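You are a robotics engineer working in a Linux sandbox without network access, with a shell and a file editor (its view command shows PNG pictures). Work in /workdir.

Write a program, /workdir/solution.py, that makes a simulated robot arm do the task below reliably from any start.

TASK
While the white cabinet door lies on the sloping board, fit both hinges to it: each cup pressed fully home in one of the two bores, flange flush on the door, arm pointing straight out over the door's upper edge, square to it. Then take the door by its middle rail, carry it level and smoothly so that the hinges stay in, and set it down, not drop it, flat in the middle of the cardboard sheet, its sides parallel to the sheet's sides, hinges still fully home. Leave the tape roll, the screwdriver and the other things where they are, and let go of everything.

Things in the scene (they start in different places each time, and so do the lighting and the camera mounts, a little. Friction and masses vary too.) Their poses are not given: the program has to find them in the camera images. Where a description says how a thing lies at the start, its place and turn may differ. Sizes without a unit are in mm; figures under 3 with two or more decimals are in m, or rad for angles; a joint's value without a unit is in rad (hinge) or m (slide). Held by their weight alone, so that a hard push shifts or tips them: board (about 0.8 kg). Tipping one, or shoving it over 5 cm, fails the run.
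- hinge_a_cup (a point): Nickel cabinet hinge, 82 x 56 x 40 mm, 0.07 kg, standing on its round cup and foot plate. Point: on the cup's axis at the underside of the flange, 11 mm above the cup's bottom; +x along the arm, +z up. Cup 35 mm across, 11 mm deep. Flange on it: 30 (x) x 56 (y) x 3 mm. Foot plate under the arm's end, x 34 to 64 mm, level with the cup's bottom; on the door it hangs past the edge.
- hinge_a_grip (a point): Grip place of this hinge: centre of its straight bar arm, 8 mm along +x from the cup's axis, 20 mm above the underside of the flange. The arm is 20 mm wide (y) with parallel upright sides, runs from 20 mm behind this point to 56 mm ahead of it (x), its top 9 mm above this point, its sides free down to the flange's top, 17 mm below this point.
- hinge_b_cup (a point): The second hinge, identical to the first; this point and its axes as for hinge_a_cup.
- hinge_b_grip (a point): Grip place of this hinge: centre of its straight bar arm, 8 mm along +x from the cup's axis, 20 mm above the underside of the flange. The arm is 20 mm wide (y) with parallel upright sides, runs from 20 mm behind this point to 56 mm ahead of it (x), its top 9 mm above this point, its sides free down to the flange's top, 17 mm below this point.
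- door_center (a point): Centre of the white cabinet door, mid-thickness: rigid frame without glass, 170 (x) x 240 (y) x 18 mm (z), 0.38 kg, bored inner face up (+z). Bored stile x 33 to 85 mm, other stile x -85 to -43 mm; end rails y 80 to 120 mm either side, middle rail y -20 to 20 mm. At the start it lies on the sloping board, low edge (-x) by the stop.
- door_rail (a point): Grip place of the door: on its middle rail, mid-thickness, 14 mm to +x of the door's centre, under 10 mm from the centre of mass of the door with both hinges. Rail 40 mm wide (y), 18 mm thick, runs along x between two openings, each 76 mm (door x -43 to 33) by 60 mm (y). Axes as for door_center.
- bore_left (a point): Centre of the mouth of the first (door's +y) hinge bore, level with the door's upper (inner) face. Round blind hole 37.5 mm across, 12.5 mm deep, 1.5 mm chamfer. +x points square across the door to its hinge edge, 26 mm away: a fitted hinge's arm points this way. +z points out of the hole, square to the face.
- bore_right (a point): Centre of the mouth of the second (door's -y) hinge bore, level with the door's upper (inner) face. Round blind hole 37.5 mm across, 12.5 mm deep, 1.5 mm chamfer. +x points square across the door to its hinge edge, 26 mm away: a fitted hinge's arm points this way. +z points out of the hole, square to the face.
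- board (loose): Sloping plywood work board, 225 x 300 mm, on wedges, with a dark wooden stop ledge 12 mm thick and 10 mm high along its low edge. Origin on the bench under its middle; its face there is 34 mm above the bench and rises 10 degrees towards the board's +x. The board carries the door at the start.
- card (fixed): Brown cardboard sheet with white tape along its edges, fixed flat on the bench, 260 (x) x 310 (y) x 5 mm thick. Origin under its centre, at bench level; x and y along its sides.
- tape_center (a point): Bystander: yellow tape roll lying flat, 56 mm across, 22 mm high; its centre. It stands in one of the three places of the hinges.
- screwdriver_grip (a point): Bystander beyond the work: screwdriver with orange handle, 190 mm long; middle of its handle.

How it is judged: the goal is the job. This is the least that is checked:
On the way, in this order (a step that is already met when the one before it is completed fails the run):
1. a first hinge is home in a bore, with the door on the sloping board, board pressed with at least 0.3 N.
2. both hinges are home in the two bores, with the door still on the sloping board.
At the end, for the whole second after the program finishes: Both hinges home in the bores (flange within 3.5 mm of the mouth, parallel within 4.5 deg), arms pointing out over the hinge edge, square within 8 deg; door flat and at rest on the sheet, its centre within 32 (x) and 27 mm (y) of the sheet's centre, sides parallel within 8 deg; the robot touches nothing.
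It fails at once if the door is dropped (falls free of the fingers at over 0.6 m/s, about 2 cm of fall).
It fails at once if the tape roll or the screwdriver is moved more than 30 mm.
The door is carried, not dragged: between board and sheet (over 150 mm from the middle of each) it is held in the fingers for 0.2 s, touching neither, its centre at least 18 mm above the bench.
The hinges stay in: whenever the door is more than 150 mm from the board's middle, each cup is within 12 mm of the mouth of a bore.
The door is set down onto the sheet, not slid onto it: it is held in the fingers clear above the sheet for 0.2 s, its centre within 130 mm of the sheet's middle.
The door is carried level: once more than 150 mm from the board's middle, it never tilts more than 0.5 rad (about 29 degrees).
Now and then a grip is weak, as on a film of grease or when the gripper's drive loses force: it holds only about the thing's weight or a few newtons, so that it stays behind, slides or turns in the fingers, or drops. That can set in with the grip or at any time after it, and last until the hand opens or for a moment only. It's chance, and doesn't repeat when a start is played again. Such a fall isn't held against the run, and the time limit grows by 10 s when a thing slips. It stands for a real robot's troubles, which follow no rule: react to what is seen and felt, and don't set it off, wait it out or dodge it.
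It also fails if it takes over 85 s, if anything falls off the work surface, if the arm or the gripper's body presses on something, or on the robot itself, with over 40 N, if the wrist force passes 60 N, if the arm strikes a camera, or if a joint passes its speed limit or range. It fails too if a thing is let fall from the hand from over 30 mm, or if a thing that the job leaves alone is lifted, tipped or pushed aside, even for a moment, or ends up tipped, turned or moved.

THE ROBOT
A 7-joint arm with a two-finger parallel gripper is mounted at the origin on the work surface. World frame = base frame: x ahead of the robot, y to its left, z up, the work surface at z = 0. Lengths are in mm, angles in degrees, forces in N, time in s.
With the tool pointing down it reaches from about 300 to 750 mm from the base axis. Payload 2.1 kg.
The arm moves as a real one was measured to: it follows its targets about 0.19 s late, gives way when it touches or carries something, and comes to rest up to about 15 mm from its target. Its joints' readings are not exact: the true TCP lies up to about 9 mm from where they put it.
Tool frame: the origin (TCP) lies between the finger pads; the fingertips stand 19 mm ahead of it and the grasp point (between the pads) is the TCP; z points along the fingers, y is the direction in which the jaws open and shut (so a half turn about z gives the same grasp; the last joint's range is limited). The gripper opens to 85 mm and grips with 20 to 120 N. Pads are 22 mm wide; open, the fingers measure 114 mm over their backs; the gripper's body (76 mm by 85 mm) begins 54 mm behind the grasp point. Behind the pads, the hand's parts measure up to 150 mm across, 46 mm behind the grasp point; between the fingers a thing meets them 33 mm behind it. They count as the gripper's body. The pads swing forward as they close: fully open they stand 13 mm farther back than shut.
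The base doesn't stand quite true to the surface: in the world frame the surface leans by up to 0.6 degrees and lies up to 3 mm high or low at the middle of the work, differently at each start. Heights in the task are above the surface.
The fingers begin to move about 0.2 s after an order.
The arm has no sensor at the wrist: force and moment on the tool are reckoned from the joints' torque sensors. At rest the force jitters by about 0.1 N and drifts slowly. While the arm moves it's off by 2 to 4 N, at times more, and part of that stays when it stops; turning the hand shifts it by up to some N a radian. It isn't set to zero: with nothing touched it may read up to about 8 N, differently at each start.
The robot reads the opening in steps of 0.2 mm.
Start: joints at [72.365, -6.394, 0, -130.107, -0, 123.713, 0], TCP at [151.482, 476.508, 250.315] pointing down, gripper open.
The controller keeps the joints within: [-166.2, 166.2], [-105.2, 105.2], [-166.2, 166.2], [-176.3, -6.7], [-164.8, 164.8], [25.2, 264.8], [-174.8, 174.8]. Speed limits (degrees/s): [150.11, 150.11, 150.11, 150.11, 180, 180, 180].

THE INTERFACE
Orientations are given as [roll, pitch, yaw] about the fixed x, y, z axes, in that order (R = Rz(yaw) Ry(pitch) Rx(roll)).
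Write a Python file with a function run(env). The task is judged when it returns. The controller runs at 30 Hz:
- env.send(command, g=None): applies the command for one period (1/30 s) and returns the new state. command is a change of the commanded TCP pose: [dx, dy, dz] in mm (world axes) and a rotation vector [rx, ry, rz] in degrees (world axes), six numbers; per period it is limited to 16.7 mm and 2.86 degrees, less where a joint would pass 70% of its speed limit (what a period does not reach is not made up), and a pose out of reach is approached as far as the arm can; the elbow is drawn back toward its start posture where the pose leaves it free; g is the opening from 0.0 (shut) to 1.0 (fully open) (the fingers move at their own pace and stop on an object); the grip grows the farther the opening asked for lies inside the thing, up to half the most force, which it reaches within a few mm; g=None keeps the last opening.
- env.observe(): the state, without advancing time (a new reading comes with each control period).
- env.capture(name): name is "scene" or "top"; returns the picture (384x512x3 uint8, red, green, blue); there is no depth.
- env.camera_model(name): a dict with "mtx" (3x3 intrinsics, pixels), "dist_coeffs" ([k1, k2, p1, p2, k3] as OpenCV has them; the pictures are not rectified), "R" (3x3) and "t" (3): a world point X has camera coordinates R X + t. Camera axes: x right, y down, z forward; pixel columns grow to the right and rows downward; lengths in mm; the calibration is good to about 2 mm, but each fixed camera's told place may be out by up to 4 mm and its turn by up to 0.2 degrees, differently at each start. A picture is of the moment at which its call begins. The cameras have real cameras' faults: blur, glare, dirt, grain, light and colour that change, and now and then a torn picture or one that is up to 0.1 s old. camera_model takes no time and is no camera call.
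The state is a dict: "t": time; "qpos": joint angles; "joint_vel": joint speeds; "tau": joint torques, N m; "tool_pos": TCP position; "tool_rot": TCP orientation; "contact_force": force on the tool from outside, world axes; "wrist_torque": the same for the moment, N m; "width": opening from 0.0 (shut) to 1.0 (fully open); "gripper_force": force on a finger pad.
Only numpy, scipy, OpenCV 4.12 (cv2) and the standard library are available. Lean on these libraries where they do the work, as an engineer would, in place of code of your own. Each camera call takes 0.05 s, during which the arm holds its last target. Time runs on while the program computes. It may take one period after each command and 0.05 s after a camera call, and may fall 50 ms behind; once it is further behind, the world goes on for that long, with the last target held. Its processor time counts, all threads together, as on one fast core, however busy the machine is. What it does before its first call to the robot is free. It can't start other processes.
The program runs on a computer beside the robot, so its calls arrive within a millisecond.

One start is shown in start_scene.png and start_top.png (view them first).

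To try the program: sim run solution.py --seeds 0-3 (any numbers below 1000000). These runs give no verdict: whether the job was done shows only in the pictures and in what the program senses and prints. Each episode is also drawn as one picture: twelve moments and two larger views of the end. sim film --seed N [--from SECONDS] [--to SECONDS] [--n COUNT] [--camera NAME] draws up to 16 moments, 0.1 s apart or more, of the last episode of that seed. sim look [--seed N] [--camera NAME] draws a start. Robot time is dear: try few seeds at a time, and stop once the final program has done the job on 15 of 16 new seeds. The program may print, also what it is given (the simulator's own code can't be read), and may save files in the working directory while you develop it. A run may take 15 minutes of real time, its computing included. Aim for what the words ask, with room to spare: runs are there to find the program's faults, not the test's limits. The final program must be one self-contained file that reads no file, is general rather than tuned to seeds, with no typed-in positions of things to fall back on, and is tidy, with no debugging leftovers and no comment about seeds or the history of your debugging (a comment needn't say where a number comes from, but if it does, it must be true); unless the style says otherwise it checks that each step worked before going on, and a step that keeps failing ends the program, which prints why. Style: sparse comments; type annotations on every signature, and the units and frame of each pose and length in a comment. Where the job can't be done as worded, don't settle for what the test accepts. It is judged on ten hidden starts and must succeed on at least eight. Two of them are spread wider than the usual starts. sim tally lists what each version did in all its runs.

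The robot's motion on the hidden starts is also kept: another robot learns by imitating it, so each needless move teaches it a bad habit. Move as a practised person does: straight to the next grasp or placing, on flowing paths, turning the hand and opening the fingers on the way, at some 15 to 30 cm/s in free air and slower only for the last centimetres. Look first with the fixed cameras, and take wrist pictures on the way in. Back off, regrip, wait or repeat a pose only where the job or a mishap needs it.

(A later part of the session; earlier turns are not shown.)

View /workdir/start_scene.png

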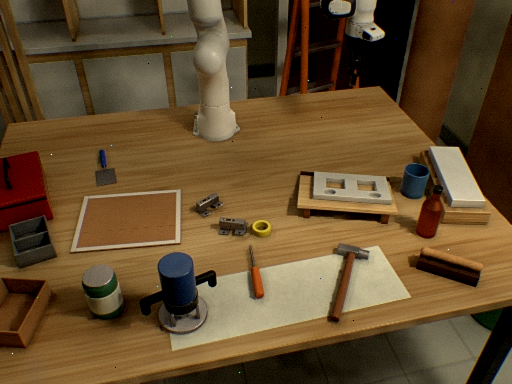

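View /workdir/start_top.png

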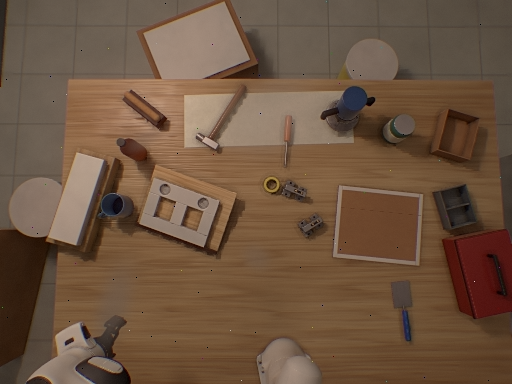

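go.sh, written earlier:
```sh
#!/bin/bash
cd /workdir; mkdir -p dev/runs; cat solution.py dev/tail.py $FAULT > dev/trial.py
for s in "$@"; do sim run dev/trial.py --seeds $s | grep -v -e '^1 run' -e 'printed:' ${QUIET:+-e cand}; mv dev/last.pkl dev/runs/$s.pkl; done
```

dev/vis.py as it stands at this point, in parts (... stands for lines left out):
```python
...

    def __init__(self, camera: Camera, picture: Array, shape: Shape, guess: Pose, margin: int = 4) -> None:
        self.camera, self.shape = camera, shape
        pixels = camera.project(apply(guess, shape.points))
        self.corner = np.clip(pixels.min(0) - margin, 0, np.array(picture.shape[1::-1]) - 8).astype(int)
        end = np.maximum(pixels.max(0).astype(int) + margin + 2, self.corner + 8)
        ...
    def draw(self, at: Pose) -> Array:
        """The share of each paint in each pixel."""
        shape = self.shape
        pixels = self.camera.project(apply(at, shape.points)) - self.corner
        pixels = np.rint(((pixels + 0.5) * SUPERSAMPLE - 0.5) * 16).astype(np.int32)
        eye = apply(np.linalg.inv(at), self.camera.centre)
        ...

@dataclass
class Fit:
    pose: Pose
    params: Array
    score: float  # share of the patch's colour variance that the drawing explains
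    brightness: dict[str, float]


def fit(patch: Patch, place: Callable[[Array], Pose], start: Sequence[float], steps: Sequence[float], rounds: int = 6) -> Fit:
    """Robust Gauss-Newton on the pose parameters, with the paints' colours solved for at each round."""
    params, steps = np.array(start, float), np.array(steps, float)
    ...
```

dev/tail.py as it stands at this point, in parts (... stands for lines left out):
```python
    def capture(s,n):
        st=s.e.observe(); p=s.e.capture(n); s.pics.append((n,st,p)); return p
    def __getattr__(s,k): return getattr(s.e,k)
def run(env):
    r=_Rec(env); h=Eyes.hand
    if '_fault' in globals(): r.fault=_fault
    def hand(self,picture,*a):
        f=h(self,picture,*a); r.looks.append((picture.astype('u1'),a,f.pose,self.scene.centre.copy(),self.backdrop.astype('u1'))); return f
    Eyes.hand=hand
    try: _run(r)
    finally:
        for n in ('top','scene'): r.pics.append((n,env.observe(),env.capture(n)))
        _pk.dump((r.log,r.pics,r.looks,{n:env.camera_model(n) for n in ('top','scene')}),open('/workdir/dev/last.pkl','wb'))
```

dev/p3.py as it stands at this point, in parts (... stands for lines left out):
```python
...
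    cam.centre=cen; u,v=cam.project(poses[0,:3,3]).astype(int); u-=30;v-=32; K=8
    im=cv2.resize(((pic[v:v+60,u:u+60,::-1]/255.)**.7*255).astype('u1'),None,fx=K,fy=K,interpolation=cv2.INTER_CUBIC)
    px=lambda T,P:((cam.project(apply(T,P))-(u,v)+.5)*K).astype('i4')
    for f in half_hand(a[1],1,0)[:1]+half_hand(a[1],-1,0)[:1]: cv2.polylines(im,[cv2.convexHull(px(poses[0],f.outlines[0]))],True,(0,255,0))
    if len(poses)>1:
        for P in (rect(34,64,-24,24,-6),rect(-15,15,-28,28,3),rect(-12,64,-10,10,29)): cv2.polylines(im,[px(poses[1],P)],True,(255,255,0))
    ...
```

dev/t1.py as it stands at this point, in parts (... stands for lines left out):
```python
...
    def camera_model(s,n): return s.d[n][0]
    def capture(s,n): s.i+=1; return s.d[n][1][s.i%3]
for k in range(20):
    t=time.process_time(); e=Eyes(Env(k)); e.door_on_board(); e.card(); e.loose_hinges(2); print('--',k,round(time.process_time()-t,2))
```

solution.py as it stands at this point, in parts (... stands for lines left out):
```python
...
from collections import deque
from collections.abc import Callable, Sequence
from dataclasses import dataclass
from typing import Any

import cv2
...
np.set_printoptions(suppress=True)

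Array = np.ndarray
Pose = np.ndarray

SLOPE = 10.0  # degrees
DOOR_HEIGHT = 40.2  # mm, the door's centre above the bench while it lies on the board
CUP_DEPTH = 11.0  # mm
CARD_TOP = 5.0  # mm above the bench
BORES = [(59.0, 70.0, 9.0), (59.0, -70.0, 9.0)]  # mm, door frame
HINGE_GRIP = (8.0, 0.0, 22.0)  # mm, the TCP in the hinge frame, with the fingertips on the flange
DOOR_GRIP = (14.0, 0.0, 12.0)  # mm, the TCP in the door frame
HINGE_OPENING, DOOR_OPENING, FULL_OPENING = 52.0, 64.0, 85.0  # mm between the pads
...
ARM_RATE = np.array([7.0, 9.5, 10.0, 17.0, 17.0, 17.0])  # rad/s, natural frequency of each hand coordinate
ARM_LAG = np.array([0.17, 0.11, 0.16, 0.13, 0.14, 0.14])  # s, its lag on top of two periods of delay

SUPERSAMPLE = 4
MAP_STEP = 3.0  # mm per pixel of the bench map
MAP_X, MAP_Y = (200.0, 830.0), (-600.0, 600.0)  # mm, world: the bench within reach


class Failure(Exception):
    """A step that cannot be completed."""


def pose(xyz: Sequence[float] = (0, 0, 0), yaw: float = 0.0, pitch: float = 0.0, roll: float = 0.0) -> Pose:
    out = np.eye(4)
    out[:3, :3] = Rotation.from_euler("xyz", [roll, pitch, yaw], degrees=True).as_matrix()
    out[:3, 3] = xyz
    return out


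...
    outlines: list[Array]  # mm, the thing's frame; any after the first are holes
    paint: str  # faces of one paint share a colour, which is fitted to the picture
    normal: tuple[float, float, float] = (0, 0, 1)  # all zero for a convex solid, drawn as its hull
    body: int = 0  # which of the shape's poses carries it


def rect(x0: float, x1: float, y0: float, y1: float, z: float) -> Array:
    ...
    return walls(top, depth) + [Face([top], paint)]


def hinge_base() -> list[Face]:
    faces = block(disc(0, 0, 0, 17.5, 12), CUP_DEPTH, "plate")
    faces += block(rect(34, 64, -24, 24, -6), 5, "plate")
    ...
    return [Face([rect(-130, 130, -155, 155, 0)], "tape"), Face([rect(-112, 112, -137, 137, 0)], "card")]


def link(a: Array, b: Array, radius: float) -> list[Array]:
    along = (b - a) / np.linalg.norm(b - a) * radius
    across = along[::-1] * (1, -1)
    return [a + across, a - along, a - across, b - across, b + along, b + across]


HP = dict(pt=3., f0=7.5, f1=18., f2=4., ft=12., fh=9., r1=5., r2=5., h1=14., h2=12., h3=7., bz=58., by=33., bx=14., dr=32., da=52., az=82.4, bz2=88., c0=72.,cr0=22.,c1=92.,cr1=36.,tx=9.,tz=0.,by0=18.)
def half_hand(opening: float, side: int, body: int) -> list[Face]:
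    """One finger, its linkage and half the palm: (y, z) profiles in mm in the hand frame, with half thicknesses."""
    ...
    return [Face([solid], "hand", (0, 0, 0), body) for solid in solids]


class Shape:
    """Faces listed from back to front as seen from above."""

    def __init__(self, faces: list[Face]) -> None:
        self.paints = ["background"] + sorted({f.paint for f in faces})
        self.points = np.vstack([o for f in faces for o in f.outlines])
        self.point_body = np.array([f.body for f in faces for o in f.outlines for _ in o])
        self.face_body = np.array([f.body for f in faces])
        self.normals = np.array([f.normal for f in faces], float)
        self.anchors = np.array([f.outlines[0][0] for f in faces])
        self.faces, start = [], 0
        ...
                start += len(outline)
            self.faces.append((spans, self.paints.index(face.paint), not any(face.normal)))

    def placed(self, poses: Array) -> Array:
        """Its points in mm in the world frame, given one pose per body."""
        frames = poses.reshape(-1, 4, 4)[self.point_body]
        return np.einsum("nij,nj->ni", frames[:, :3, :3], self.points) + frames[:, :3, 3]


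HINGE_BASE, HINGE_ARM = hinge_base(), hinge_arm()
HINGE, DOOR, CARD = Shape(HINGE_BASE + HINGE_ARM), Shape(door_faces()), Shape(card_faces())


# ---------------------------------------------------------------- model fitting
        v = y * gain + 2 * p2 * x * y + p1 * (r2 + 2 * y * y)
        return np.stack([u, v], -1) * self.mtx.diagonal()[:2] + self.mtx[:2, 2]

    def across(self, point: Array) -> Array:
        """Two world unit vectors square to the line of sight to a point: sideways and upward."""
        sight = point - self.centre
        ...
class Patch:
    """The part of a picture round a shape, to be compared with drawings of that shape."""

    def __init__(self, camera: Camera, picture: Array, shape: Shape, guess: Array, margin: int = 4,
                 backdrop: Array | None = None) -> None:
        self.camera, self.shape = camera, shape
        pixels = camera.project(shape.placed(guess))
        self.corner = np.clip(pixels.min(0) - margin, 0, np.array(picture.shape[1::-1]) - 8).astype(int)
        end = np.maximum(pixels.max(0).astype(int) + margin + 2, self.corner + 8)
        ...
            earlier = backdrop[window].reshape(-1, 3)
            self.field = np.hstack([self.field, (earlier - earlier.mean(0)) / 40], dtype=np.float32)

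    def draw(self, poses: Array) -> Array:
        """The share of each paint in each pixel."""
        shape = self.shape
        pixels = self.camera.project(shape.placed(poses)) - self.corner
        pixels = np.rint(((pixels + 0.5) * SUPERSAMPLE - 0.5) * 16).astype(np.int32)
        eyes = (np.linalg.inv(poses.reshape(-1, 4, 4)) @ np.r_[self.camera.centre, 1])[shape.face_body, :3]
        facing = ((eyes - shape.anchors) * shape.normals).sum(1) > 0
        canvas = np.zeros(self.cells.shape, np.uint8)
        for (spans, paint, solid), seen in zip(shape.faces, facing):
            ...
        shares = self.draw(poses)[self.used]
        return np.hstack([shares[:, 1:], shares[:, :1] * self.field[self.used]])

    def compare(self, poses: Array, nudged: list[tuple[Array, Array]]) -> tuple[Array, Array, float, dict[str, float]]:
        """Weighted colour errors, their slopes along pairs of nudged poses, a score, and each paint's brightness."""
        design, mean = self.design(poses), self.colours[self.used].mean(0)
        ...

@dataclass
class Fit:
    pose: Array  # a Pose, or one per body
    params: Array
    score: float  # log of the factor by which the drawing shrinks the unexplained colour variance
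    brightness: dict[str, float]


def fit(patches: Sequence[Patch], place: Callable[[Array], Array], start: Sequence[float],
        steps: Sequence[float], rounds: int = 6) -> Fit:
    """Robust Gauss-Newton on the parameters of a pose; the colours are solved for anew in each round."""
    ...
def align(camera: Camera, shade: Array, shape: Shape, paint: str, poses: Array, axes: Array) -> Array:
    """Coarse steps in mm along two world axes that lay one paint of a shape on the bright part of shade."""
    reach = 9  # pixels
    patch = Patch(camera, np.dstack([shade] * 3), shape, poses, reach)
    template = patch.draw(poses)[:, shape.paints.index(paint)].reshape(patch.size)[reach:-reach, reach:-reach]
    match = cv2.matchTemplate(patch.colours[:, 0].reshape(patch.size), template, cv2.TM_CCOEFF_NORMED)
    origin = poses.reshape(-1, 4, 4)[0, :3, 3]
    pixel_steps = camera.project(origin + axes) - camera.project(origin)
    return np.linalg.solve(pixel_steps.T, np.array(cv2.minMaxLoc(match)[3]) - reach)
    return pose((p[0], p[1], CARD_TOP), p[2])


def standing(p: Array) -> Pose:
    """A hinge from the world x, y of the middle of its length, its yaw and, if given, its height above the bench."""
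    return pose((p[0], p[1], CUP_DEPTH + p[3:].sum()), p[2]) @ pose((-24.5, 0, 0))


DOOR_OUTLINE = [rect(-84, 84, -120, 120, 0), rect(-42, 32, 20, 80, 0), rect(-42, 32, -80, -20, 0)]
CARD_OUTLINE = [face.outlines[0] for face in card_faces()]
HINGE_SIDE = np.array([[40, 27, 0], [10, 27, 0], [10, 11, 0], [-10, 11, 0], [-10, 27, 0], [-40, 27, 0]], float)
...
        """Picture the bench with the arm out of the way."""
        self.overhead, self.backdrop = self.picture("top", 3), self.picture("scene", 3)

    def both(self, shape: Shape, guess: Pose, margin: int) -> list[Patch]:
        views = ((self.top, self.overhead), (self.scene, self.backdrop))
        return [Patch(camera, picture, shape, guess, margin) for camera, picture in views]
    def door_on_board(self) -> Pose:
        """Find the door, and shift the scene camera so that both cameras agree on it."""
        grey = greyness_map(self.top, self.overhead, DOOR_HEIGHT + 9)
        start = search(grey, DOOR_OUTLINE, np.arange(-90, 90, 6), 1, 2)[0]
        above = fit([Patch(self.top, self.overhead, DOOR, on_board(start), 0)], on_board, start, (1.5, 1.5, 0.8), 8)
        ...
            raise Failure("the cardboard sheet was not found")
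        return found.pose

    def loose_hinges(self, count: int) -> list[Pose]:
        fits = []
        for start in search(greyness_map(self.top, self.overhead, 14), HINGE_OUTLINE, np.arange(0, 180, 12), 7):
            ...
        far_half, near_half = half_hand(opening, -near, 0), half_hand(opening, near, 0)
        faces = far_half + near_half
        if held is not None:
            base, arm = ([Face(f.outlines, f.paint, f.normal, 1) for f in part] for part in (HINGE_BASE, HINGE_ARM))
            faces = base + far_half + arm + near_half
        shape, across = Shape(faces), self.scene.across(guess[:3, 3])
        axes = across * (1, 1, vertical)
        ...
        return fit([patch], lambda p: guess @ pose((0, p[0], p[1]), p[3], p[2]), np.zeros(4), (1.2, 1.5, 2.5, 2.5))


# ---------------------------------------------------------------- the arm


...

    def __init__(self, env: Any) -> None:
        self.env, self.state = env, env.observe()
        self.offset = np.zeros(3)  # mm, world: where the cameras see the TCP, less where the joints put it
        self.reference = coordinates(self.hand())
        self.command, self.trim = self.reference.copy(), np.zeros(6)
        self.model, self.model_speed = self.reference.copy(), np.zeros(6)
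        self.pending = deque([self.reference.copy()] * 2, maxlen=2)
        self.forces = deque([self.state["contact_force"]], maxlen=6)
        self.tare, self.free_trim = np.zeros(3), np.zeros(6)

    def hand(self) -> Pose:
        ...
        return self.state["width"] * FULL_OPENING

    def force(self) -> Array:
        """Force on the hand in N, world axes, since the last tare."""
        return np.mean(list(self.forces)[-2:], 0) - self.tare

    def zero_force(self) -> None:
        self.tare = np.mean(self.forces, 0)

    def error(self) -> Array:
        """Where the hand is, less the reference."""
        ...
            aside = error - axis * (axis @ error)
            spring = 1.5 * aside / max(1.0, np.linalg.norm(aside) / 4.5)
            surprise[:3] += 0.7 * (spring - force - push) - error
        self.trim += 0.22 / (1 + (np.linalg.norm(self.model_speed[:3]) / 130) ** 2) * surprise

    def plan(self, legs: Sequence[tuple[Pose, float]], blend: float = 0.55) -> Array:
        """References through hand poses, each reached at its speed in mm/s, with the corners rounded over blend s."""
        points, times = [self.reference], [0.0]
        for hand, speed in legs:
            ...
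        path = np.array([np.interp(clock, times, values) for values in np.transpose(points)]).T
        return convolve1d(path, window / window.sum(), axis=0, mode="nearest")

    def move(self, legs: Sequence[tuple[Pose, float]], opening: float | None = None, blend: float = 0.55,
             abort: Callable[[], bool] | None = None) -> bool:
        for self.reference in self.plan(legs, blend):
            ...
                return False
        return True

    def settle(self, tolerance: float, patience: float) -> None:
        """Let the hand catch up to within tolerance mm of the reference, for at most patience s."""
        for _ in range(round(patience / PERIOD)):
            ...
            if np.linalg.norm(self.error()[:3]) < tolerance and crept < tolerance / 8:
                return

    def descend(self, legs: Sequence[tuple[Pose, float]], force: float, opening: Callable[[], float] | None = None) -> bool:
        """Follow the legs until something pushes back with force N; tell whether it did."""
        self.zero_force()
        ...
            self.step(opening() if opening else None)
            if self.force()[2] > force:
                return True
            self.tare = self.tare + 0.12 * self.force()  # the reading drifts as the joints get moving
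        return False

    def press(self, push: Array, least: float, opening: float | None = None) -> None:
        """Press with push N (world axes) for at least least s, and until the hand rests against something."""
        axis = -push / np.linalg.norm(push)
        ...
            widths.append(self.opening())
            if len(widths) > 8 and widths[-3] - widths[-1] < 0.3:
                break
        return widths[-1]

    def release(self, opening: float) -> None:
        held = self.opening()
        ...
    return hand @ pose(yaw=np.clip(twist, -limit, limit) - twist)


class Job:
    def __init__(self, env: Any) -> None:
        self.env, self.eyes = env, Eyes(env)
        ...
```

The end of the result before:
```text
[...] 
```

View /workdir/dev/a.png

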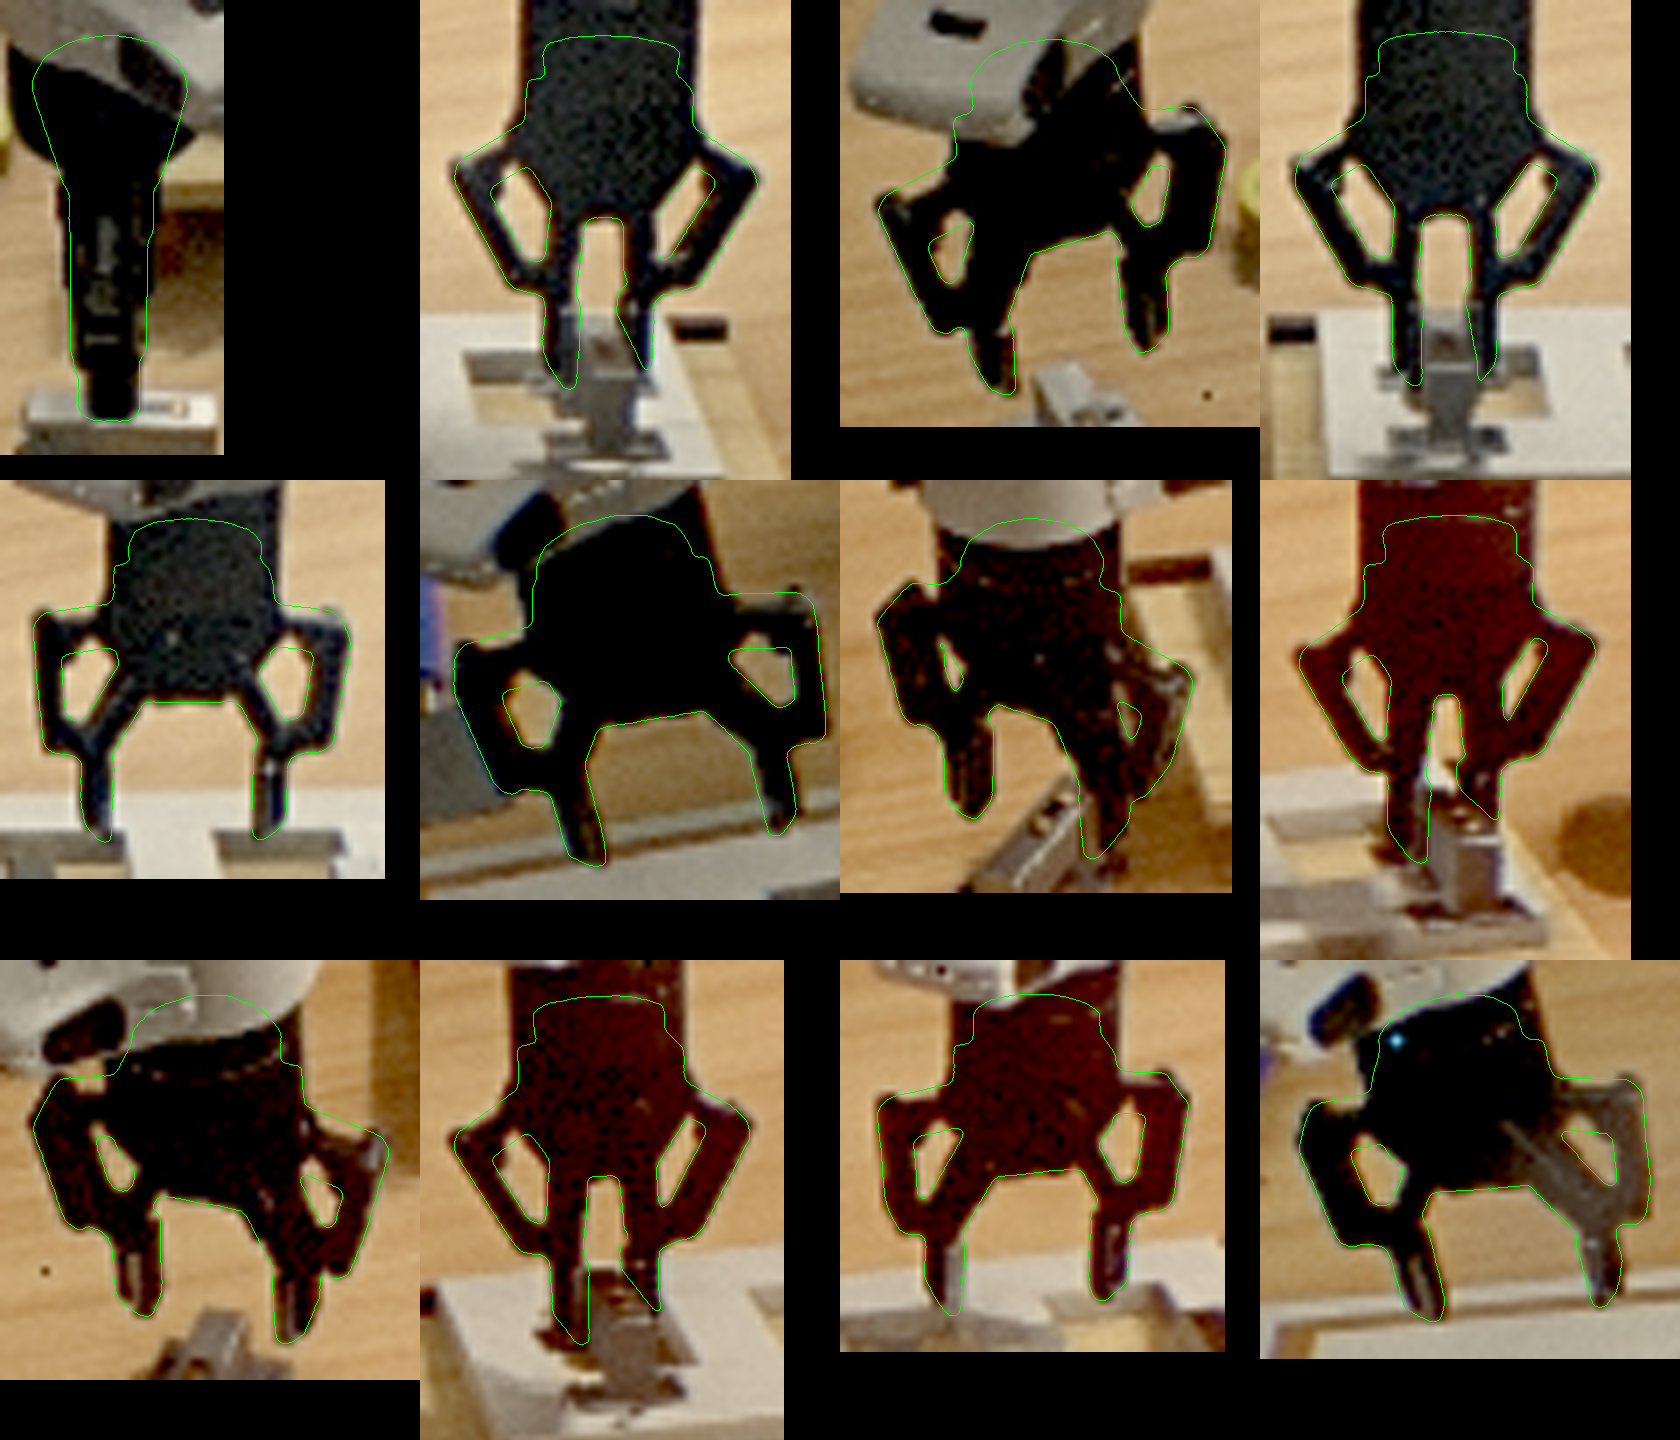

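```bash
cd /workdir; cat > dev/ed.py <<'E'
s=open('solution.py').read()
def between(a,b,new):
    global s
    i=s.index(a); j=s.index(b,i) if b else len(s); s=s[:i]+new+s[j:]
between("HINGE_GRIP =","SUPERSAMPLE =",'''HINGE_GRIP = (12.0, 0.0, 22.0)  # mm, the TCP in the hinge frame, with the fingertips on the flange
DOOR_GRIP = (14.0, 0.0, 11.0)  # mm, the TCP in the door frame
HINGE_OPENING, DOOR_OPENING, FULL_OPENING = 52.0, 64.0, 85.0  # mm between the pads
LEAD_IN = 5.0  # mm along the bore's x by which the cup comes down beyond the bore
LEAD_IN_TILT = 8.0  # degrees by which the cup's heel dips
LOOKOUT = (320.0, -20.0, 280.0)  # mm, world: a place for the TCP that leaves the work in sight
MAX_MISHAPS = 6

PERIOD = 1 / 30  # s
FAST, SLOW, TOUCH = 270.0, 70.0, 35.0  # mm/s
TURN_SPEED = 76.0  # degrees/s
ARM_RATE = np.array([7.0, 9.5, 10.0, 17.0, 17.0, 17.0])  # rad/s, natural frequency of each hand coordinate
ARM_LAG = np.array([0.17, 0.11, 0.16, 0.13, 0.14, 0.14])  # s, its lag on top of two periods of delay
ARM_SAG = 3.0  # mm by which the TCP is taken to hang below its reading until a touch tells better

''')
between("class Failure","def pose(",'''class Failure(Exception):
    """The job cannot go on."""


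class Mishap(Exception):
    """A step went wrong, and things must be found again."""


''')
between("HP = dict(","class Shape",'''def half_hand(opening: float, side: int) -> list[Face]:
    """One finger, its linkage and half the palm, in mm in the hand frame."""
    pad = opening / 2
    drop = np.sqrt(57.0**2 - (pad - 5) ** 2)
    tip = 38 - drop
    pivot, knuckle, drive = np.array([12.7, 82.4]), np.array([pad + 8, 82.4 - drop]), np.array([30.6, 88.0])
    swing = np.arctan2(-drop, pad - 5) + np.radians(53.5)
    elbow, heel = drive + 32 * np.array([np.cos(swing), np.sin(swing)]), knuckle + (17.5, 4.5)
    parts = [  # (y, z) profile and half thickness in x
        ([(pad, tip), (pad + 4.5, tip), (pad + 12, tip + 11), (pad, tip + 11)], 7),
        ([(pad, tip + 11), (pad + 12, tip + 11), (pad + 12, tip + 44), (pad, tip + 38)], 11),
        (link(pivot, knuckle), 14),
        (link(knuckle, heel), 7),
        (link(heel, elbow), 11.5),
        (link(drive, elbow), 11.5),
        ([(0, 58), (19, 58), (32.5, 78), (32.5, 110), (0, 110)], 13.5),
    ]
    solids = [np.array([(x, side * y, z) for y, z in profile for x in (-half, half)]) for profile, half in parts]
    return [Face([solid], "hand", (0, 0, 0)) for solid in [np.vstack(solids[:2]), *solids[2:]]]


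''')
s=s.replace("def link(a: Array, b: Array, radius: float)","def link(a: Array, b: Array, radius: float = 5.0)")
# single-body shapes
s=s.replace("    body: int = 0  # which of the shape's poses carries it\n","")
s=s.replace("""        self.point_body = np.array([f.body for f in faces for o in f.outlines for _ in o])
        self.face_body = np.array([f.body for f in faces])
""","")
between("\n    def placed(","\n\nHINGE_BASE,","")
s=s.replace("shape.placed(guess)","apply(guess, shape.points)").replace("shape.placed(poses)","apply(at, shape.points)")
s=s.replace("""        eyes = (np.linalg.inv(poses.reshape(-1, 4, 4)) @ np.r_[self.camera.centre, 1])[shape.face_body, :3]
        facing = ((eyes - shape.anchors)""","""        eye = (self.camera.centre - at[:3, 3]) @ at[:3, :3]
        facing = ((eye - shape.anchors)""")
s=s.replace("poses.reshape(-1, 4, 4)[0, :3, 3]","at[:3, 3]").replace("poses: Array","at: Pose").replace("(poses)","(at)").replace("shape, poses, reach","shape, at, reach").replace("guess: Array, margin","guess: Pose, margin").replace("list[tuple[Array, Array]]) ->","list[tuple[Pose, Pose]]) ->")
s=s.replace("    pose: Array  # a Pose, or one per body\n","    pose: Pose\n").replace("Callable[[Array], Array], start","Callable[[Array], Pose], start")
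s=s.replace("def hinge_base()",'''def moved(faces: list[Face], frame: Pose) -> list[Face]:
    return [Face([apply(frame, o) for o in f.outlines], f.paint, tuple(frame[:3, :3] @ f.normal)) for f in faces]


def hinge_base()''')
between("def standing(","DOOR_OUTLINE",'''def standing(p: Array, height: float = 0.0) -> Pose:
    """A hinge from the world x, y of the middle of its length and its yaw, standing height mm above the bench."""
    return pose((p[0], p[1], CUP_DEPTH + height), p[2]) @ pose((-24.5, 0, 0))


def nudged_from(start: Pose) -> Callable[[Array], Pose]:
    """Six parameters: x, y, z in mm and yaw, pitch, roll, all in the frame of start."""
    return lambda p: start @ pose(p[:3], *p[3:])


''')
between("    def loose_hinges(","# ---------------------------------------------------------------- the arm",'''    def door_anywhere(self, last_yaw: float) -> Pose:
        grey = greyness_map(self.top, self.overhead, 35)
        x, y, yaw = search(grey, DOOR_OUTLINE, np.arange(-90, 90, 6), 1, 2)[0]
        yaw = last_yaw + wrap(yaw - last_yaw, 180)
        fits = []
        for height, pitch in ((DOOR_HEIGHT, -SLOPE), (26.0, -SLOPE / 2), (11.0, 0.0)):
            guess = pose(self.top.at_height(np.array([x, y, 26.0]), height), yaw, pitch)
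            for _ in range(2):
                found = fit(self.both(DOOR, guess, 0), nudged_from(guess), np.zeros(6), (2, 2, 2, 1, 1.5, 1.5), 5)
                guess = found.pose
            fits.append(found)
        best = max(fits, key=lambda f: f.score)
        print('door again', [round(f.score, 2) for f in fits], best.pose[:3, 3].round(1), round(heading(best.pose), 1), round(tilt(best.pose), 1))
        if best.score < 2.0 or tilt(best.pose) > 30:
            raise Failure("the door is not lying where it can be gripped")
        return best.pose

    def upright_hinges(self, likely: Sequence[Pose]) -> list[Pose]:
        """The two hinges as the top camera alone sees them: on wood, or near one of the likely poses."""
        grey = greyness_map(self.top, self.overhead, 14)
        starts = [(start, 0.0) for start in search(grey, HINGE_OUTLINE, np.arange(0, 180, 12), 7)]
        starts += [(np.r_[apply(h, (24.5, 0, 0))[:2], heading(h)], h[2, 3] - CUP_DEPTH) for h in likely]
        leads = []
        for start, height in starts:
            patch = Patch(self.top, self.overhead, HINGE, standing(start, height))
            place = partial(standing, height=height)
            ways = [fit([patch], place, start + (0, 0, turn), (1.2, 1.2, 2.5), 4) for turn in (0, 180)]
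            worse, better = sorted(ways, key=lambda f: f.score)
            # Only a hinge has a dark slot at one end, and so fits much better one way round than the other.
            if better.brightness["slot"] < 0.8 * better.brightness["top"] and better.score - worse.score > 0.4:
                leads.append((better.score - worse.score, better.pose))
        print('  leads', [(round(l, 2), h[:3, 3].round().tolist()) for l, h in leads])
        found: list[Pose] = []
        for _, hinge in sorted(leads, key=lambda lead: -lead[0]):
            if all(distance(hinge, other) > 35 for other in found):
                found.append(hinge)
        if len(found) < 2:
            raise Failure("two upright hinges are not to be seen")
        return found[:2]

    def hinges_on_bench(self) -> list[Pose]:
        steps = (1.2, 1.2, 1.5, 2.5)
        return [fit(self.both(HINGE, h, 4), nudged_from(h), np.zeros(4), steps).pose for h in self.upright_hinges([])]

    def hinges_anywhere(self, door: Pose) -> list[Pose]:
        likely = [door @ pose(bore) @ pose((x, 0, 4)) for bore in BORES for x in (-22, -11, 0, 10)]
        hinges = []
        for seen in self.upright_hinges(likely):
            fits = []
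            for height in np.arange(CUP_DEPTH, 85, 9):
                guess = pose(self.top.at_height(seen[:3, 3], height), heading(seen))
                if distance(guess, door) < 130:
                    guess[:3, :3] = door[:3, :3] @ pose(yaw=heading(seen) - heading(door))[:3, :3]
                patches = self.both(HINGE, guess, 4)
                rough = fit(patches, nudged_from(guess), np.zeros(4), (1.5, 1.5, 2, 2.5), 3)
                fits.append((rough.score - patches[1].compare(raised(guess, 200), [])[2] / 2, rough.pose))
            guess = max(fits, key=lambda f: f[0])[1]
            count = 4 if guess[2, 3] < CUP_DEPTH + 7 else 6
            found = fit(self.both(HINGE, guess, 4), nudged_from(guess), np.zeros(count), (1.2, 1.2, 1.5, 2.5, 2.5, 3)[:count])
            print('  hinge again', np.round([f[0] for f in fits], 1), found.pose[:3, 3].round(1), round(found.score, 2))
            hinges.append(found.pose)
        return hinges

    def hand_shift(self, picture: Array, guess: Pose, opening: float, held: Pose | None) -> Array:
        """How far the hand is seen from guess, in mm along world axes; held is a hinge's pose in the hand frame."""
        near = 1 if apply(np.linalg.inv(guess), self.scene.centre)[1] > 0 else -1
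        base, arm = ([], []) if held is None else (moved(HINGE_BASE, held), moved(HINGE_ARM, held))
        shape = Shape(base + half_hand(opening, -near) + arm + half_hand(opening, near))
        # One camera cannot tell height from depth; the height is the better known of the two.
        across = self.scene.across(guess[:3, 3])
        axes = across * (1, 1, 0.2)
        axes /= (axes * across).sum(1, keepdims=True)

        def place(p: Array) -> Pose:
            return pose(p @ axes) @ guess

        start = align(self.scene, -np.sqrt(picture.mean(2)), shape, "hand", guess, axes)
        patch = Patch(self.scene, picture, shape, place(start), 4, self.backdrop)
        wrist_row = self.scene.project(apply(place(start), (0, 0, 85)))[1] - patch.corner[1]
        patch.used &= np.arange(len(patch.used)) // patch.size[1] > wrist_row
        found = fit([patch], place, start, (1.5, 1.5))
        print('  hand', found.params.round(1), round(found.score, 2))
        if found.score < 1.5 or np.abs(found.params).max() > 22:
            raise Mishap("the hand is not seen where it should be")
        return found.params @ axes

    def slid(self, picture: Array, shape: Shape, guess: Pose) -> Pose:
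        """A thing that may have slid and turned on its own xy plane, from a scene picture."""

        def place(p: Array) -> Pose:
            return guess @ pose((p[0], p[1], 0), p[2])

        start = np.zeros(3)
        for margin, offsets in ((7, (-21, -14, -7, 0, 7)), (4, (0,))):
            patch = Patch(self.scene, picture, shape, place(start), margin if shape is HINGE else 0)
            fits = [fit([patch], place, start + (x, 0, 0), (2, 1.5, 2), 4) for x in offsets]
            start = max(fits, key=lambda f: f.score).params
        print('  slid', start.round(1), round(fits[0].score, 2))
        return place(start)

    def looks_home(self, picture: Array, bore: Pose) -> bool:
        patch = Patch(self.scene, picture, HINGE, bore @ pose((0, 0, 4)), 5)

        def place(p: Array) -> Pose:
            return bore @ pose((0, p[0], p[1]), p[2])

        best = max((fit([patch], place, (0, z, 0), (1.2, 1.5, 2.5), 4) for z in (0, CUP_DEPTH)), key=lambda f: f.score)
        print('  fitted', best.params.round(1), round(best.score, 2))
        return bool(np.all(np.abs(best.params) < (7, 5.5, 7)))


''')
s=s.replace("    def across(self",'''    def at_height(self, point: Array, height: float) -> Array:
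        """The world point at z = height mm on the line of sight to point."""
        sight = point - self.centre
        return point + sight * (height - point[2]) / sight[2]

    def across(self''')
s=s.replace("from typing import Any","from functools import partial\nfrom typing import Any")
s=s.replace("self.offset = np.zeros(3)  # mm, world: where the cameras see the TCP, less where the joints put it\n        self.reference = coordinates(self.hand())","self.offset = np.array([0, 0, -ARM_SAG])  # mm, world: where the cameras see the TCP, less its reading\n        self.reference = coordinates(self.hand()) - np.r_[self.offset, 0, 0, 0]")
s=s.replace("        self.tare, self.free_trim = np.zeros(3), np.zeros(6)\n","        self.tare, self.free_trim = np.zeros(3), np.zeros(6)\n        self.grip_width = 0.0  # mm, where the fingers last stopped on a thing\n")
s=s.replace("""    def zero_force(self) -> None:
        self.tare = np.mean(self.forces, 0)
""","""    def slipping(self) -> bool:
        \"\"\"The grip has gone weak, or the pads have moved on the thing.\"\"\"
        return self.state["gripper_force"] < 35 or abs(self.opening() - self.grip_width) > 0.35

    def empty(self) -> bool:
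        return self.opening() < 0.7 * self.grip_width
""")
s=s.replace('deque([self.state["contact_force"]], maxlen=6)','deque([self.state["contact_force"]], maxlen=2)').replace("np.mean(list(self.forces)[-2:], 0)","np.mean(self.forces, 0)").replace("world axes, since the last tare","world axes, over what it was in free air")
s=s.replace("""        self.trim += 0.22 /""","""        else:
            self.tare = self.tare + 0.12 * self.force()
        self.trim += 0.22 /""")
s=s.replace("        self.tare, self.free_trim = np.zeros(3), np.zeros(6)","        self.tare, self.free_trim = self.forces[0], np.zeros(6)")
between("    def move(self","    def settle(",'''    def move(self, legs: Legs, opening: float | None = None, abort: Callable[[], bool] = lambda: False) -> bool:
        for self.reference in self.plan(legs, 0.55):
            self.step(opening)
            if abort():
                return False
        return True

''')
between("    def descend(","    def press(",'''    def descend(self, legs: Legs, blend: float = 0.35, opening: Callable[[], float | None] = lambda: None,
                abort: Callable[[], bool] = lambda: False) -> bool:
        """Follow the legs until the fingers, or what they hold, touch down; tell whether they did."""
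        for self.reference in self.plan(legs, blend):
            self.free_trim = self.trim.copy()
            self.step(opening())
            if abort():
                break
            sinking = self.model_speed[2] < -10 and np.linalg.norm(self.model_speed[:3]) < 1.2 * SLOW
            if sinking and self.force()[2] > (3.0 if self.state["gripper_force"] > 0.8 else 6.0):
                return True
        return False

''')
s=s.replace("legs: Sequence[tuple[Pose, float]], blend: float = 0.55) -> Array:","legs: Legs, blend: float) -> Array:").replace("Pose = np.ndarray\n","Pose = np.ndarray\nLegs = list[tuple[Pose, float]]  # hand poses, each with the speed in mm/s at which to go there\n")
s=s.replace('"""References through hand poses, each reached at its speed in mm/s, with the corners rounded over blend s."""','"""One reference per period along the legs, with the corners rounded over blend s."""')
s=s.replace("        return widths[-1]\n","        self.grip_width = widths[-1]\n        return self.grip_width\n")
between("class Job:",None,'''def is_home(hinge: Pose, bore: Pose) -> bool:
    seat = relative(bore, hinge)
    return np.abs(seat[:3, 3]).max() < 5 and tilt(seat) < 7 and abs(heading(seat)) < 6.5


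class Job:
    def __init__(self, env: Any) -> None:
        self.env, self.eyes = env, Eyes(env)
        self.door, self.card = self.eyes.door_on_board(), self.eyes.card()
        self.loose, self.empty_bores = self.eyes.hinges_on_bench(), list(BORES)
        print('hinges', [(h[:3, 3].round(1).tolist(), round(heading(h))) for h in self.loose])
        self.arm = Arm(env)
        self.way_out: Legs = []  # takes the fingers clear of what they last let go
        self.mishaps = 0

    def note(self, mishap: str) -> None:
        print(f"{self.arm.state['t']:.1f} s: {mishap}")
        self.mishaps += 1
        if self.mishaps > MAX_MISHAPS:
            raise Failure(f"too many things went wrong, the last being: {mishap}")

    def leave(self) -> Legs:
        legs, self.way_out = self.way_out, []
        return legs

    def look(self, held: Pose | None = None) -> Array:
        """Correct the hand's offset from a scene picture, and return the picture."""
        arm = self.arm
        arm.state = self.env.observe()
        guess, picture = arm.hand(), self.eyes.picture("scene")
        arm.offset = arm.offset + self.eyes.hand_shift(picture, guess, arm.opening(), held)
        return picture

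    def level(self, resting: Pose) -> Array:
        """The hand rests on the xy plane of this pose: correct its offset along the line of sight, by mm in world axes."""
        hand = self.arm.hand()
        sight = hand[:3, 3] - self.eyes.scene.centre
        correction = -sight * relative(resting, hand)[2, 3] / (sight @ resting[:3, 2])
        self.arm.offset = self.arm.offset + correction
        return correction

    def survey(self) -> None:
        """Draw the hand back and find the door and the hinges again."""
        arm = self.arm
        clear = arm.hand() @ pose((0, 0, max(15, 135 - arm.hand()[2, 3])))
        self.way_out = []
        arm.move([(clear, 180), (pose(LOOKOUT), FAST)], max(arm.opening(), 34.0))
        self.eyes.survey()
        self.door = self.eyes.door_anywhere(heading(self.door))
        hinges = self.eyes.hinges_anywhere(self.door)
        self.empty_bores = [b for b in BORES if not any(is_home(h, self.door @ pose(b)) for h in hinges)]
        self.loose = [h for h in hinges if not any(is_home(h, self.door @ pose(b)) for b in BORES)]
        for h in hinges:
            r = min((relative(self.door @ pose(b), h) for b in BORES), key=lambda r: np.linalg.norm(r[:3, 3]))
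            print('  SEAT', r[:3, 3].round(1), 'tilt', round(tilt(r), 1), 'yaw', round(heading(r), 1))
        if any(tilt(h) > 30 for h in self.loose):
            raise Failure("a hinge has fallen over")

    def pick_hinge(self, hinge: Pose, disturbed: bool) -> Pose:
        """Grasp a hinge with the fingertips resting on its flange, and return its pose in the hand frame."""
        arm = self.arm
        hover = reachable(hinge @ pose(HINGE_GRIP), 163) @ pose((0, 0, 44))
        above = hover.copy()
        above[2, 3] = max(112, hover[2, 3] + 20)
        arm.move(([] if disturbed else self.leave() + [(above, FAST)]) + [(hover, 120)], HINGE_OPENING)
        arm.settle(8, 0.4)
        picture = self.look()
        if disturbed:
            hinge = self.eyes.slid(picture, HINGE, hinge)
        grasp = hinge @ pose(HINGE_GRIP)
        wanted = arm.state["qpos"][6] - wrap(heading(grasp) - heading(arm.hand()))
        grasp = grasp @ pose(yaw=wanted - np.clip(wanted, -172, 172))

        def opening() -> float:
            return HINGE_OPENING if relative(grasp, arm.hand())[2, 3] > 22 else 34.0

        legs = [(grasp @ pose((0, 0, z)), speed) for z, speed in ((34, 50), (12, 50), (-20, TOUCH))]
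        touched = arm.descend(legs, opening=opening)
        landed, push = arm.hand(), -5 * hinge[:3, 2]
        print(f"  t={arm.state['t']:.1f} landed", touched, relative(grasp, landed)[:3, 3].round(1), round(arm.opening(), 1))
        if not touched or abs(relative(grasp, landed)[2, 3]) > 12:
            arm.ease()
            raise Mishap("the fingertips missed the hinge's flange")
        width = arm.close(push)
        arm.press(push, 0)
        arm.ease()
        if not 16 < width < 23:
            arm.release(HINGE_OPENING)
            raise Mishap("the fingers did not close on the hinge's arm")
        along = relative(pose(self.level(grasp)) @ landed, hinge)[0, 3]
        print(f"  t={arm.state['t']:.1f} grasp", round(width, 1), round(along, 1), 'OFF', arm.offset.round(1))
        return pose((along, 0, -HINGE_GRIP[2]))

    def carry_hinge(self, held: Pose, bore: Pose) -> bool:
        """Bring the hinge over the bore, unless it slips while its own place is the nearer."""
        arm = self.arm
        origin = arm.hand()
        hover = bore @ pose((LEAD_IN, 0, 30), pitch=-LEAD_IN_TILT) @ np.linalg.inv(held)
        legs = [(raised(hover, 10), FAST), (hover, SLOW)]
        if distance(origin, hover) > 60:
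            legs.insert(0, (raised(origin, max(30, 103 - origin[2, 3])), 180))
        else:
            legs = [(hover, SLOW)]

        def turn_back() -> bool:
            return arm.empty() or arm.slipping() and distance(arm.hand(), origin) < distance(arm.hand(), hover)

        arrived = arm.move(legs, abort=turn_back)
        if arrived:
            arm.settle(3.5, 0.5)
        if arm.empty():
            raise Mishap("the hinge was lost from the fingers")
        return arrived

    def put_hinge_back(self, origin: Pose) -> None:
        """Stand a slipping hinge where the hand, at origin, took it, and press it upright."""
        arm = self.arm
        height = max(arm.hand()[2, 3] - origin[2, 3], 0)
        legs = [(raised(origin, height), FAST), (raised(origin, min(height, 35)), 120), (raised(origin, -15), 45)]
        arm.descend(legs, abort=arm.empty)
        if arm.empty():
            raise Mishap("the hinge was lost from the fingers")
        arm.press(-4 * origin[:3, 2], 0.3, 34.0)
        arm.ease()

    def seat_hinge(self, held: Pose, bore: Pose) -> Pose | None:
        """Slide the cup heel first into the bore and press it home. If it stays out, return where it now stands."""
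        arm, push = self.arm, -7 * bore[:3, 2]

        def hand_at(x: float, z: float, heel_down: float) -> Pose:
            return bore @ pose((x, 0, z), pitch=-heel_down) @ np.linalg.inv(held)

        def cup() -> Array:  # mm, bore frame
            return relative(bore, arm.hand() @ held)[:3, 3]

        self.look(held)
        touched = arm.descend([(hand_at(LEAD_IN, z, LEAD_IN_TILT), TOUCH) for z in (22, -14)], abort=arm.empty)
        print(f"  t={arm.state['t']:.1f} touch", touched, cup().round(1), arm.force().round(1), 'OFF', arm.offset.round(1))
        if arm.empty():
            raise Mishap("the hinge was lost from the fingers")
        depth = cup()[2] - arm.error()[:3] @ bore[:3, 2]
        # An early touch means that the hinge has turned in the fingers, so that its heel no longer leads.
        if cup()[2] < 15.5:
            slide = arm.plan([(hand_at(-10, depth, LEAD_IN_TILT), 26)], 0.2)
            for arm.reference in [*slide, *[slide[-1]] * 30]:
                arm.step(push=push)
                if cup()[2] < 6.5:
                    break
        print(f"  t={arm.state['t']:.1f} slid", cup().round(1), arm.force().round(1))
        for arm.reference in arm.plan([(hand_at(cup()[0], depth, 0), 14)], 0.25):
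            arm.step(push=push)
        print(f"  t={arm.state['t']:.1f} straight", cup().round(1), arm.force().round(1))
        # With the grip loosened, the fingertips press the flange flat whatever the hinge did in the fingers.
        arm.press(push, 0.35, 27.0)
        arm.ease()
        x, y, z = cup()
        print(f"  t={arm.state['t']:.1f} HOME", cup().round(1), arm.force().round(1))
        if abs(z) < 3.5:
            self.level(hand_at(0, 0, 0))
            self.way_out = [(arm.hand() @ pose((0, 0, 52)), 180)]
            return None
        if abs(z - CUP_DEPTH) > 3.5:
            raise Mishap("the hinge is neither in the bore nor flat on the door")
        return bore @ pose((x, y, CUP_DEPTH))

    def fit_hinge(self) -> None:
        arm = self.arm
        self.loose.sort(key=lambda h: distance(h, arm.hand()))
        # The far bore comes first, so that the other hinge need not pass over this one.
        self.empty_bores.sort(key=lambda b: -distance(self.door @ pose(b), self.loose[-1]))
        hinge, bore = self.loose[0], self.door @ pose(self.empty_bores[0])
        for attempt in range(3):
            held = self.pick_hinge(hinge, disturbed=attempt > 0)
            origin = arm.hand()
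            if not self.carry_hinge(held, bore):
                self.note("the hinge slips: putting it back to grip it anew")
                self.put_hinge_back(origin)
                hinge = origin @ held
            elif (hinge := self.seat_hinge(held, bore)) is not None:
                self.note("the cup stayed out of the bore")
            else:
                del self.loose[0], self.empty_bores[0]
                return
        raise Mishap("the hinge would not go in")

    def check_hinges(self, picture: Array) -> None:
        if not all([self.eyes.looks_home(picture, self.door @ pose(bore)) for bore in BORES]):
            raise Mishap("a hinge does not look home")

    def pick_door(self, disturbed: bool, surveyed: bool) -> Pose:
        """Grasp the middle rail, and return the door's pose in the hand frame."""
        arm = self.arm
        grasp = self.door @ pose(DOOR_GRIP)
        legs = ([] if disturbed else self.leave() + [(grasp @ pose((0, 0, 60)), 220)]) + [(grasp @ pose((0, 0, 34)), 110)]
        if disturbed or surveyed:
            arm.move(legs, DOOR_OPENING)
            arm.settle(8, 0.4)
            picture, legs = self.look(), []
            if disturbed:
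                self.door = self.eyes.slid(picture, DOOR, self.door)
                grasp = self.door @ pose(DOOR_GRIP)
        if arm.descend(legs + [(grasp @ pose((0, 0, 24)), 50), (grasp, 50)], 0.5, lambda: DOOR_OPENING):
            arm.ease()
            if relative(grasp, arm.hand())[2, 3] > 6:
                raise Mishap("the fingers met something beside the rail")
        if not surveyed:
            self.check_hinges(self.eyes.picture("scene"))
        if not 35 < arm.close() < 44:
            arm.release(DOOR_OPENING)
            raise Mishap("the fingers did not close on the rail")
        held = relative(arm.hand(), self.door)
        print(f"  t={arm.state['t']:.1f} door grasp", round(arm.opening(), 1), held[:3, 3].round(1), arm.force().round(1))
        return pose((held[0, 3], 0, held[2, 3]))

    def let_door_go(self) -> None:
        arm = self.arm
        if arm.empty():
            raise Mishap("the door was lost from the fingers")
        arm.press(np.array([0, 0, -7.0]), 0.1)
        arm.free_trim[2] += 5  # mm that made up for the door's weight
        arm.ease()
        arm.release(DOOR_OPENING)

    def carry_door(self, held: Pose) -> bool:
        """Carry the door to the sheet and set it down. If it slips at the outset, put it back instead."""
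        arm, start = self.arm, self.door
        yaw = heading(start) + wrap(heading(self.card) - heading(start), 180)
        goal, origin = pose((*self.card[:2, 3], CARD_TOP + 9), yaw), arm.hand()

        def on_the_way(share: float, height: float) -> Pose:
            x, y = start[:2, 3] + share * (goal[:2, 3] - start[:2, 3])
            return pose((x, y, height), heading(start) + share * (yaw - heading(start)))

        def by_door(path: Legs) -> Legs:
            return [(door @ np.linalg.inv(held), speed) for door, speed in path]

        def turn_back() -> bool:
            return arm.empty() or arm.slipping() and distance(arm.hand(), origin) < min(90, distance(start, goal) / 3)

        height = max(start[2, 3] + 48, 60)
        path = [(raised(start, 28), 90), (on_the_way(0.06, height), 110), (on_the_way(0.55, height - 4), 230),
                (raised(goal, 45), 230), (raised(goal, 22), SLOW), (raised(goal, -25), TOUCH)]
        if arm.descend(by_door(path), 0.7, abort=turn_back):
            self.door = goal
        elif turn_back():
            self.door = start @ pose((4, 0, 0))
            up = float(np.clip(arm.hand()[2, 3] - origin[2, 3], 0, 30))
            arm.descend(by_door([(raised(self.door, up), 150), (raised(self.door, -15), 45)]), abort=arm.empty)
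        print(f"  t={arm.state['t']:.1f} down", relative(self.door, arm.hand() @ held)[:3, 3].round(1), arm.force().round(1))
        self.let_door_go()
        return self.door is goal

    def door_is_placed(self) -> bool:
        on_sheet = relative(self.card, self.door)
        centred = np.abs(on_sheet[:2, 3]).max() < 18 and abs(wrap(heading(on_sheet), 180)) < 5
        print('  PLACED', on_sheet[:3, 3].round(1), round(heading(on_sheet), 1), round(tilt(on_sheet), 1))
        return centred and tilt(on_sheet) < 4

    def move_door(self, surveyed: bool) -> None:
        disturbed = False
        while not self.carry_door(self.pick_door(disturbed, surveyed)):
            self.note("the door slips: put back to be gripped anew")
            disturbed = True
        self.arm.move([(raised(self.arm.hand(), 80), 180)])
        picture = self.eyes.picture("scene")
        self.door = self.eyes.slid(picture, DOOR, self.door)
        self.check_hinges(picture)
        if not self.door_is_placed():
            raise Mishap("the door does not look centred on the sheet")

    def work(self) -> None:
        surveyed = False
        while self.loose or not self.door_is_placed():
            try:
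                if self.loose:
                    self.fit_hinge()
                else:
                    self.move_door(surveyed)
                surveyed = False
            except Mishap as mishap:
                self.note(str(mishap))
                self.survey()
                surveyed = True


def run(env: Any) -> None:
    try:
        Job(env).work()
        print("Done: both hinges are home and the door lies on the sheet.")
    except Failure as failure:
        print(f"Stopped: {failure}")
''')
open('solution.py','w').write(s)
E
python dev/ed.py
python - <<'E'
s=open('dev/tail.py').read()
a=s.index("def run(env)")
s=s[:a]+'''def run(env):
    r=_Rec(env); h=Eyes.hand_shift; w=Job.work; J=[]
    if '_fault' in globals(): r.fault=_fault
    def hand(self,picture,guess,op,held):
        d=h(self,picture,guess,op,held); H=pose(d)@guess
        r.looks.append((picture.astype('u1'),(guess,op),np.array([H] if held is None else [H,H@held]),self.scene.centre.copy(),self.backdrop.astype('u1'))); return d
    def work(self): J.append(self); w(self)
    Eyes.hand_shift=hand; Job.work=work
    try:
        _run(r)
        print('END t=%.1f'%env.observe()['t']); r.fault=None
        def work():
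            try: J[0].survey(); J[0].door_is_placed()
            except Failure as e: print('AUDIT',e)
        if J: work()
    finally:
        Eyes.hand_shift=h; Job.work=w
        for n in ('top','scene'): r.pics.append((n,env.observe(),env.capture(n)))
        _pk.dump((r.log,r.pics,r.looks,{n:env.camera_model(n) for n in ('top','scene')}),open('/workdir/dev/last.pkl','wb'))
'''
open('dev/tail.py','w').write(s)
s=open('dev/p3.py').read().replace(",1,0)[:1]",",1)[:1]").replace(",-1,0)[:1]",",-1)[:1]"); open('dev/p3.py','w').write(s)
s=open('dev/t1.py').read().replace("e.loose_hinges(2)","e.hinges_on_bench()"); open('dev/t1.py','w').write(s)
E
OPENBLAS_NUM_THREADS=1 python dev/t1.py | grep -e leads -e Err; dev/go.sh 4
```

```text
  leads [(1.42, [628.0, -162.0, 11.0]), (0.8, [569.0, -164.0, 11.0])]
  leads [(1.16, [586.0, -102.0, 11.0]), (0.95, [673.0, 19.0, 11.0])]
  leads [(0.82, [580.0, 30.0, 11.0]), (1.1, [686.0, -21.0, 11.0])]
  leads [(1.02, [533.0, -77.0, 11.0]), (0.97, [454.0, 79.0, 11.0])]
  leads [(0.96, [572.0, 3.0, 11.0]), (1.35, [526.0, -97.0, 11.0])]
  leads [(1.2, [471.0, 95.0, 11.0]), (1.07, [519.0, -138.0, 11.0])]
  leads [(1.58, [531.0, -124.0, 11.0]), (1.39, [620.0, -162.0, 11.0])]
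  leads [(1.14, [678.0, 28.0, 11.0]), (1.07, [457.0, -159.0, 11.0])]
  leads [(1.57, [562.0, 65.0, 11.0]), (1.26, [710.0, -75.0, 11.0])]
  leads [(1.37, [448.0, -150.0, 11.0]), (1.26, [458.0, -2.0, 11.0])]
  leads [(1.3, [435.0, -60.0, 11.0]), (1.38, [523.0, 59.0, 11.0])]
  leads [(1.05, [645.0, -44.0, 11.0]), (0.94, [460.0, 64.0, 11.0])]
  leads [(1.39, [518.0, -21.0, 11.0]), (1.46, [629.0, 16.0, 11.0])]
  leads [(1.22, [440.0, -47.0, 11.0]), (1.02, [639.0, -21.0, 11.0])]
  leads [(1.2, [456.0, -66.0, 11.0]), (1.18, [639.0, -122.0, 11.0])]
  leads [(1.21, [532.0, -35.0, 11.0]), (1.05, [495.0, -126.0, 11.0])]
  leads [(1.33, [677.0, -35.0, 11.0]), (1.44, [463.0, -56.0, 11.0])]
  leads [(1.28, [463.0, 24.0, 11.0]), (1.34, [463.0, -157.0, 11.0])]
  leads [(1.71, [478.0, -119.0, 11.0]), (1.31, [454.0, 29.0, 11.0]), (0.41, [601.0, 419.0, 11.0])]
  leads [(1.09, [437.0, 30.0, 11.0]), (1.0, [614.0, -57.0, 11.0])]
seed 4: ran (39.43 s, 1.93 s of it while the program computed)
  peaks (forces smoothed over 0.04 s; joint_speed as a share of its limit): {'wrist_N': 10.52, 'joint_speed': 0.64}
    door [408.3 221.7  12.3] [-9.7  2.9  0.4] 4.27 4.51
    card [ 559.5 -376.5    1.9] 3.64
      leads [(0.97, [572.0, 3.0, 11.0]), (1.34, [526.0, -97.0, 11.0])]
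    hinges [([526.2, -97.6, 9.7], 140), ([571.8, 2.9, 9.3], -70)]
      hand [ 4.4 -0.6] 4.18
      t=5.6 landed True [-0.3 -1.5  3.8] 34.2
      t=6.0 grasp 18.9 -8.7 OFF [-4.4  5.3 -8.3]
      hand [-1.5  4. ] 4.75
      t=9.7 touch True [ 4.   0.4 10.2] [-0.5 -0.3  3.1] OFF [-9.6  5.8 -6.8]
      t=11.3 slid [-4.4  2.7  6.4] [ 0.1  2.5 -0.2]
      t=12.1 straight [-6.4  1.4 -0.4] [0.1 1.8 3.3]
      t=12.5 HOME [-5.8  1.3 -1.1] [-1.3  1.9  5.1]
      hand [-0.8 -4.1] 5.5
      t=16.9 landed True [1.1 0.5 0. ] 34.0
      t=17.3 grasp 18.9 -14.4 OFF [-4.5  3.9 -8.1]
      hand [-0.7  3.1] 4.8
      t=21.6 touch True [5.  0.8 9.5] [-3.7 -0.2  7.5] OFF [-8.3  4.4 -7. ]
      t=23.3 slid [3.2 1.1 9.3] [1.  0.4 7.9]
      t=24.7 straight [-4.1 -0.6 -0.5] [-1.9 -0.9  3.6]
      t=25.1 HOME [-2.2  0.8 -1.2] [-3.8 -1.5  5.6]
      PLACED [-130.9  603.    35.2] 10.6 10.0
      fitted [-1.4  0.6  0.3] 4.06
      fitted [ 0.8 -1.  -0.4] 2.97
      t=27.7 door grasp 38.4 [-15.4  -0.6 -11.2] [-1.4  0.   0.6]
      t=32.6 down [ 4.3 -1.2  3.1] [0.1 1.3 4. ]
      slid [10.9 -1.2  0.7] 2.51
      fitted [1.5 0.1 0.3] 3.1
      fitted [1.6 1.2 3.4] 1.83
      PLACED [10.9 -1.2  9. ] 0.7 0.0
      PLACED [10.9 -1.2  9. ] 0.7 0.0
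    Done: both hinges are home and the door lies on the sheet.
    END t=34.1
    door again [2.58, 2.84, 3.25] [ 566.2 -376.2    8.9] 2.1 0.9
      leads [(0.41, [622.0, -305.0, 23.0])]
    AUDIT two upright hinges are not to be seen
seed 4 drawn, picture: /workdir/pics/film_30_4.png
```

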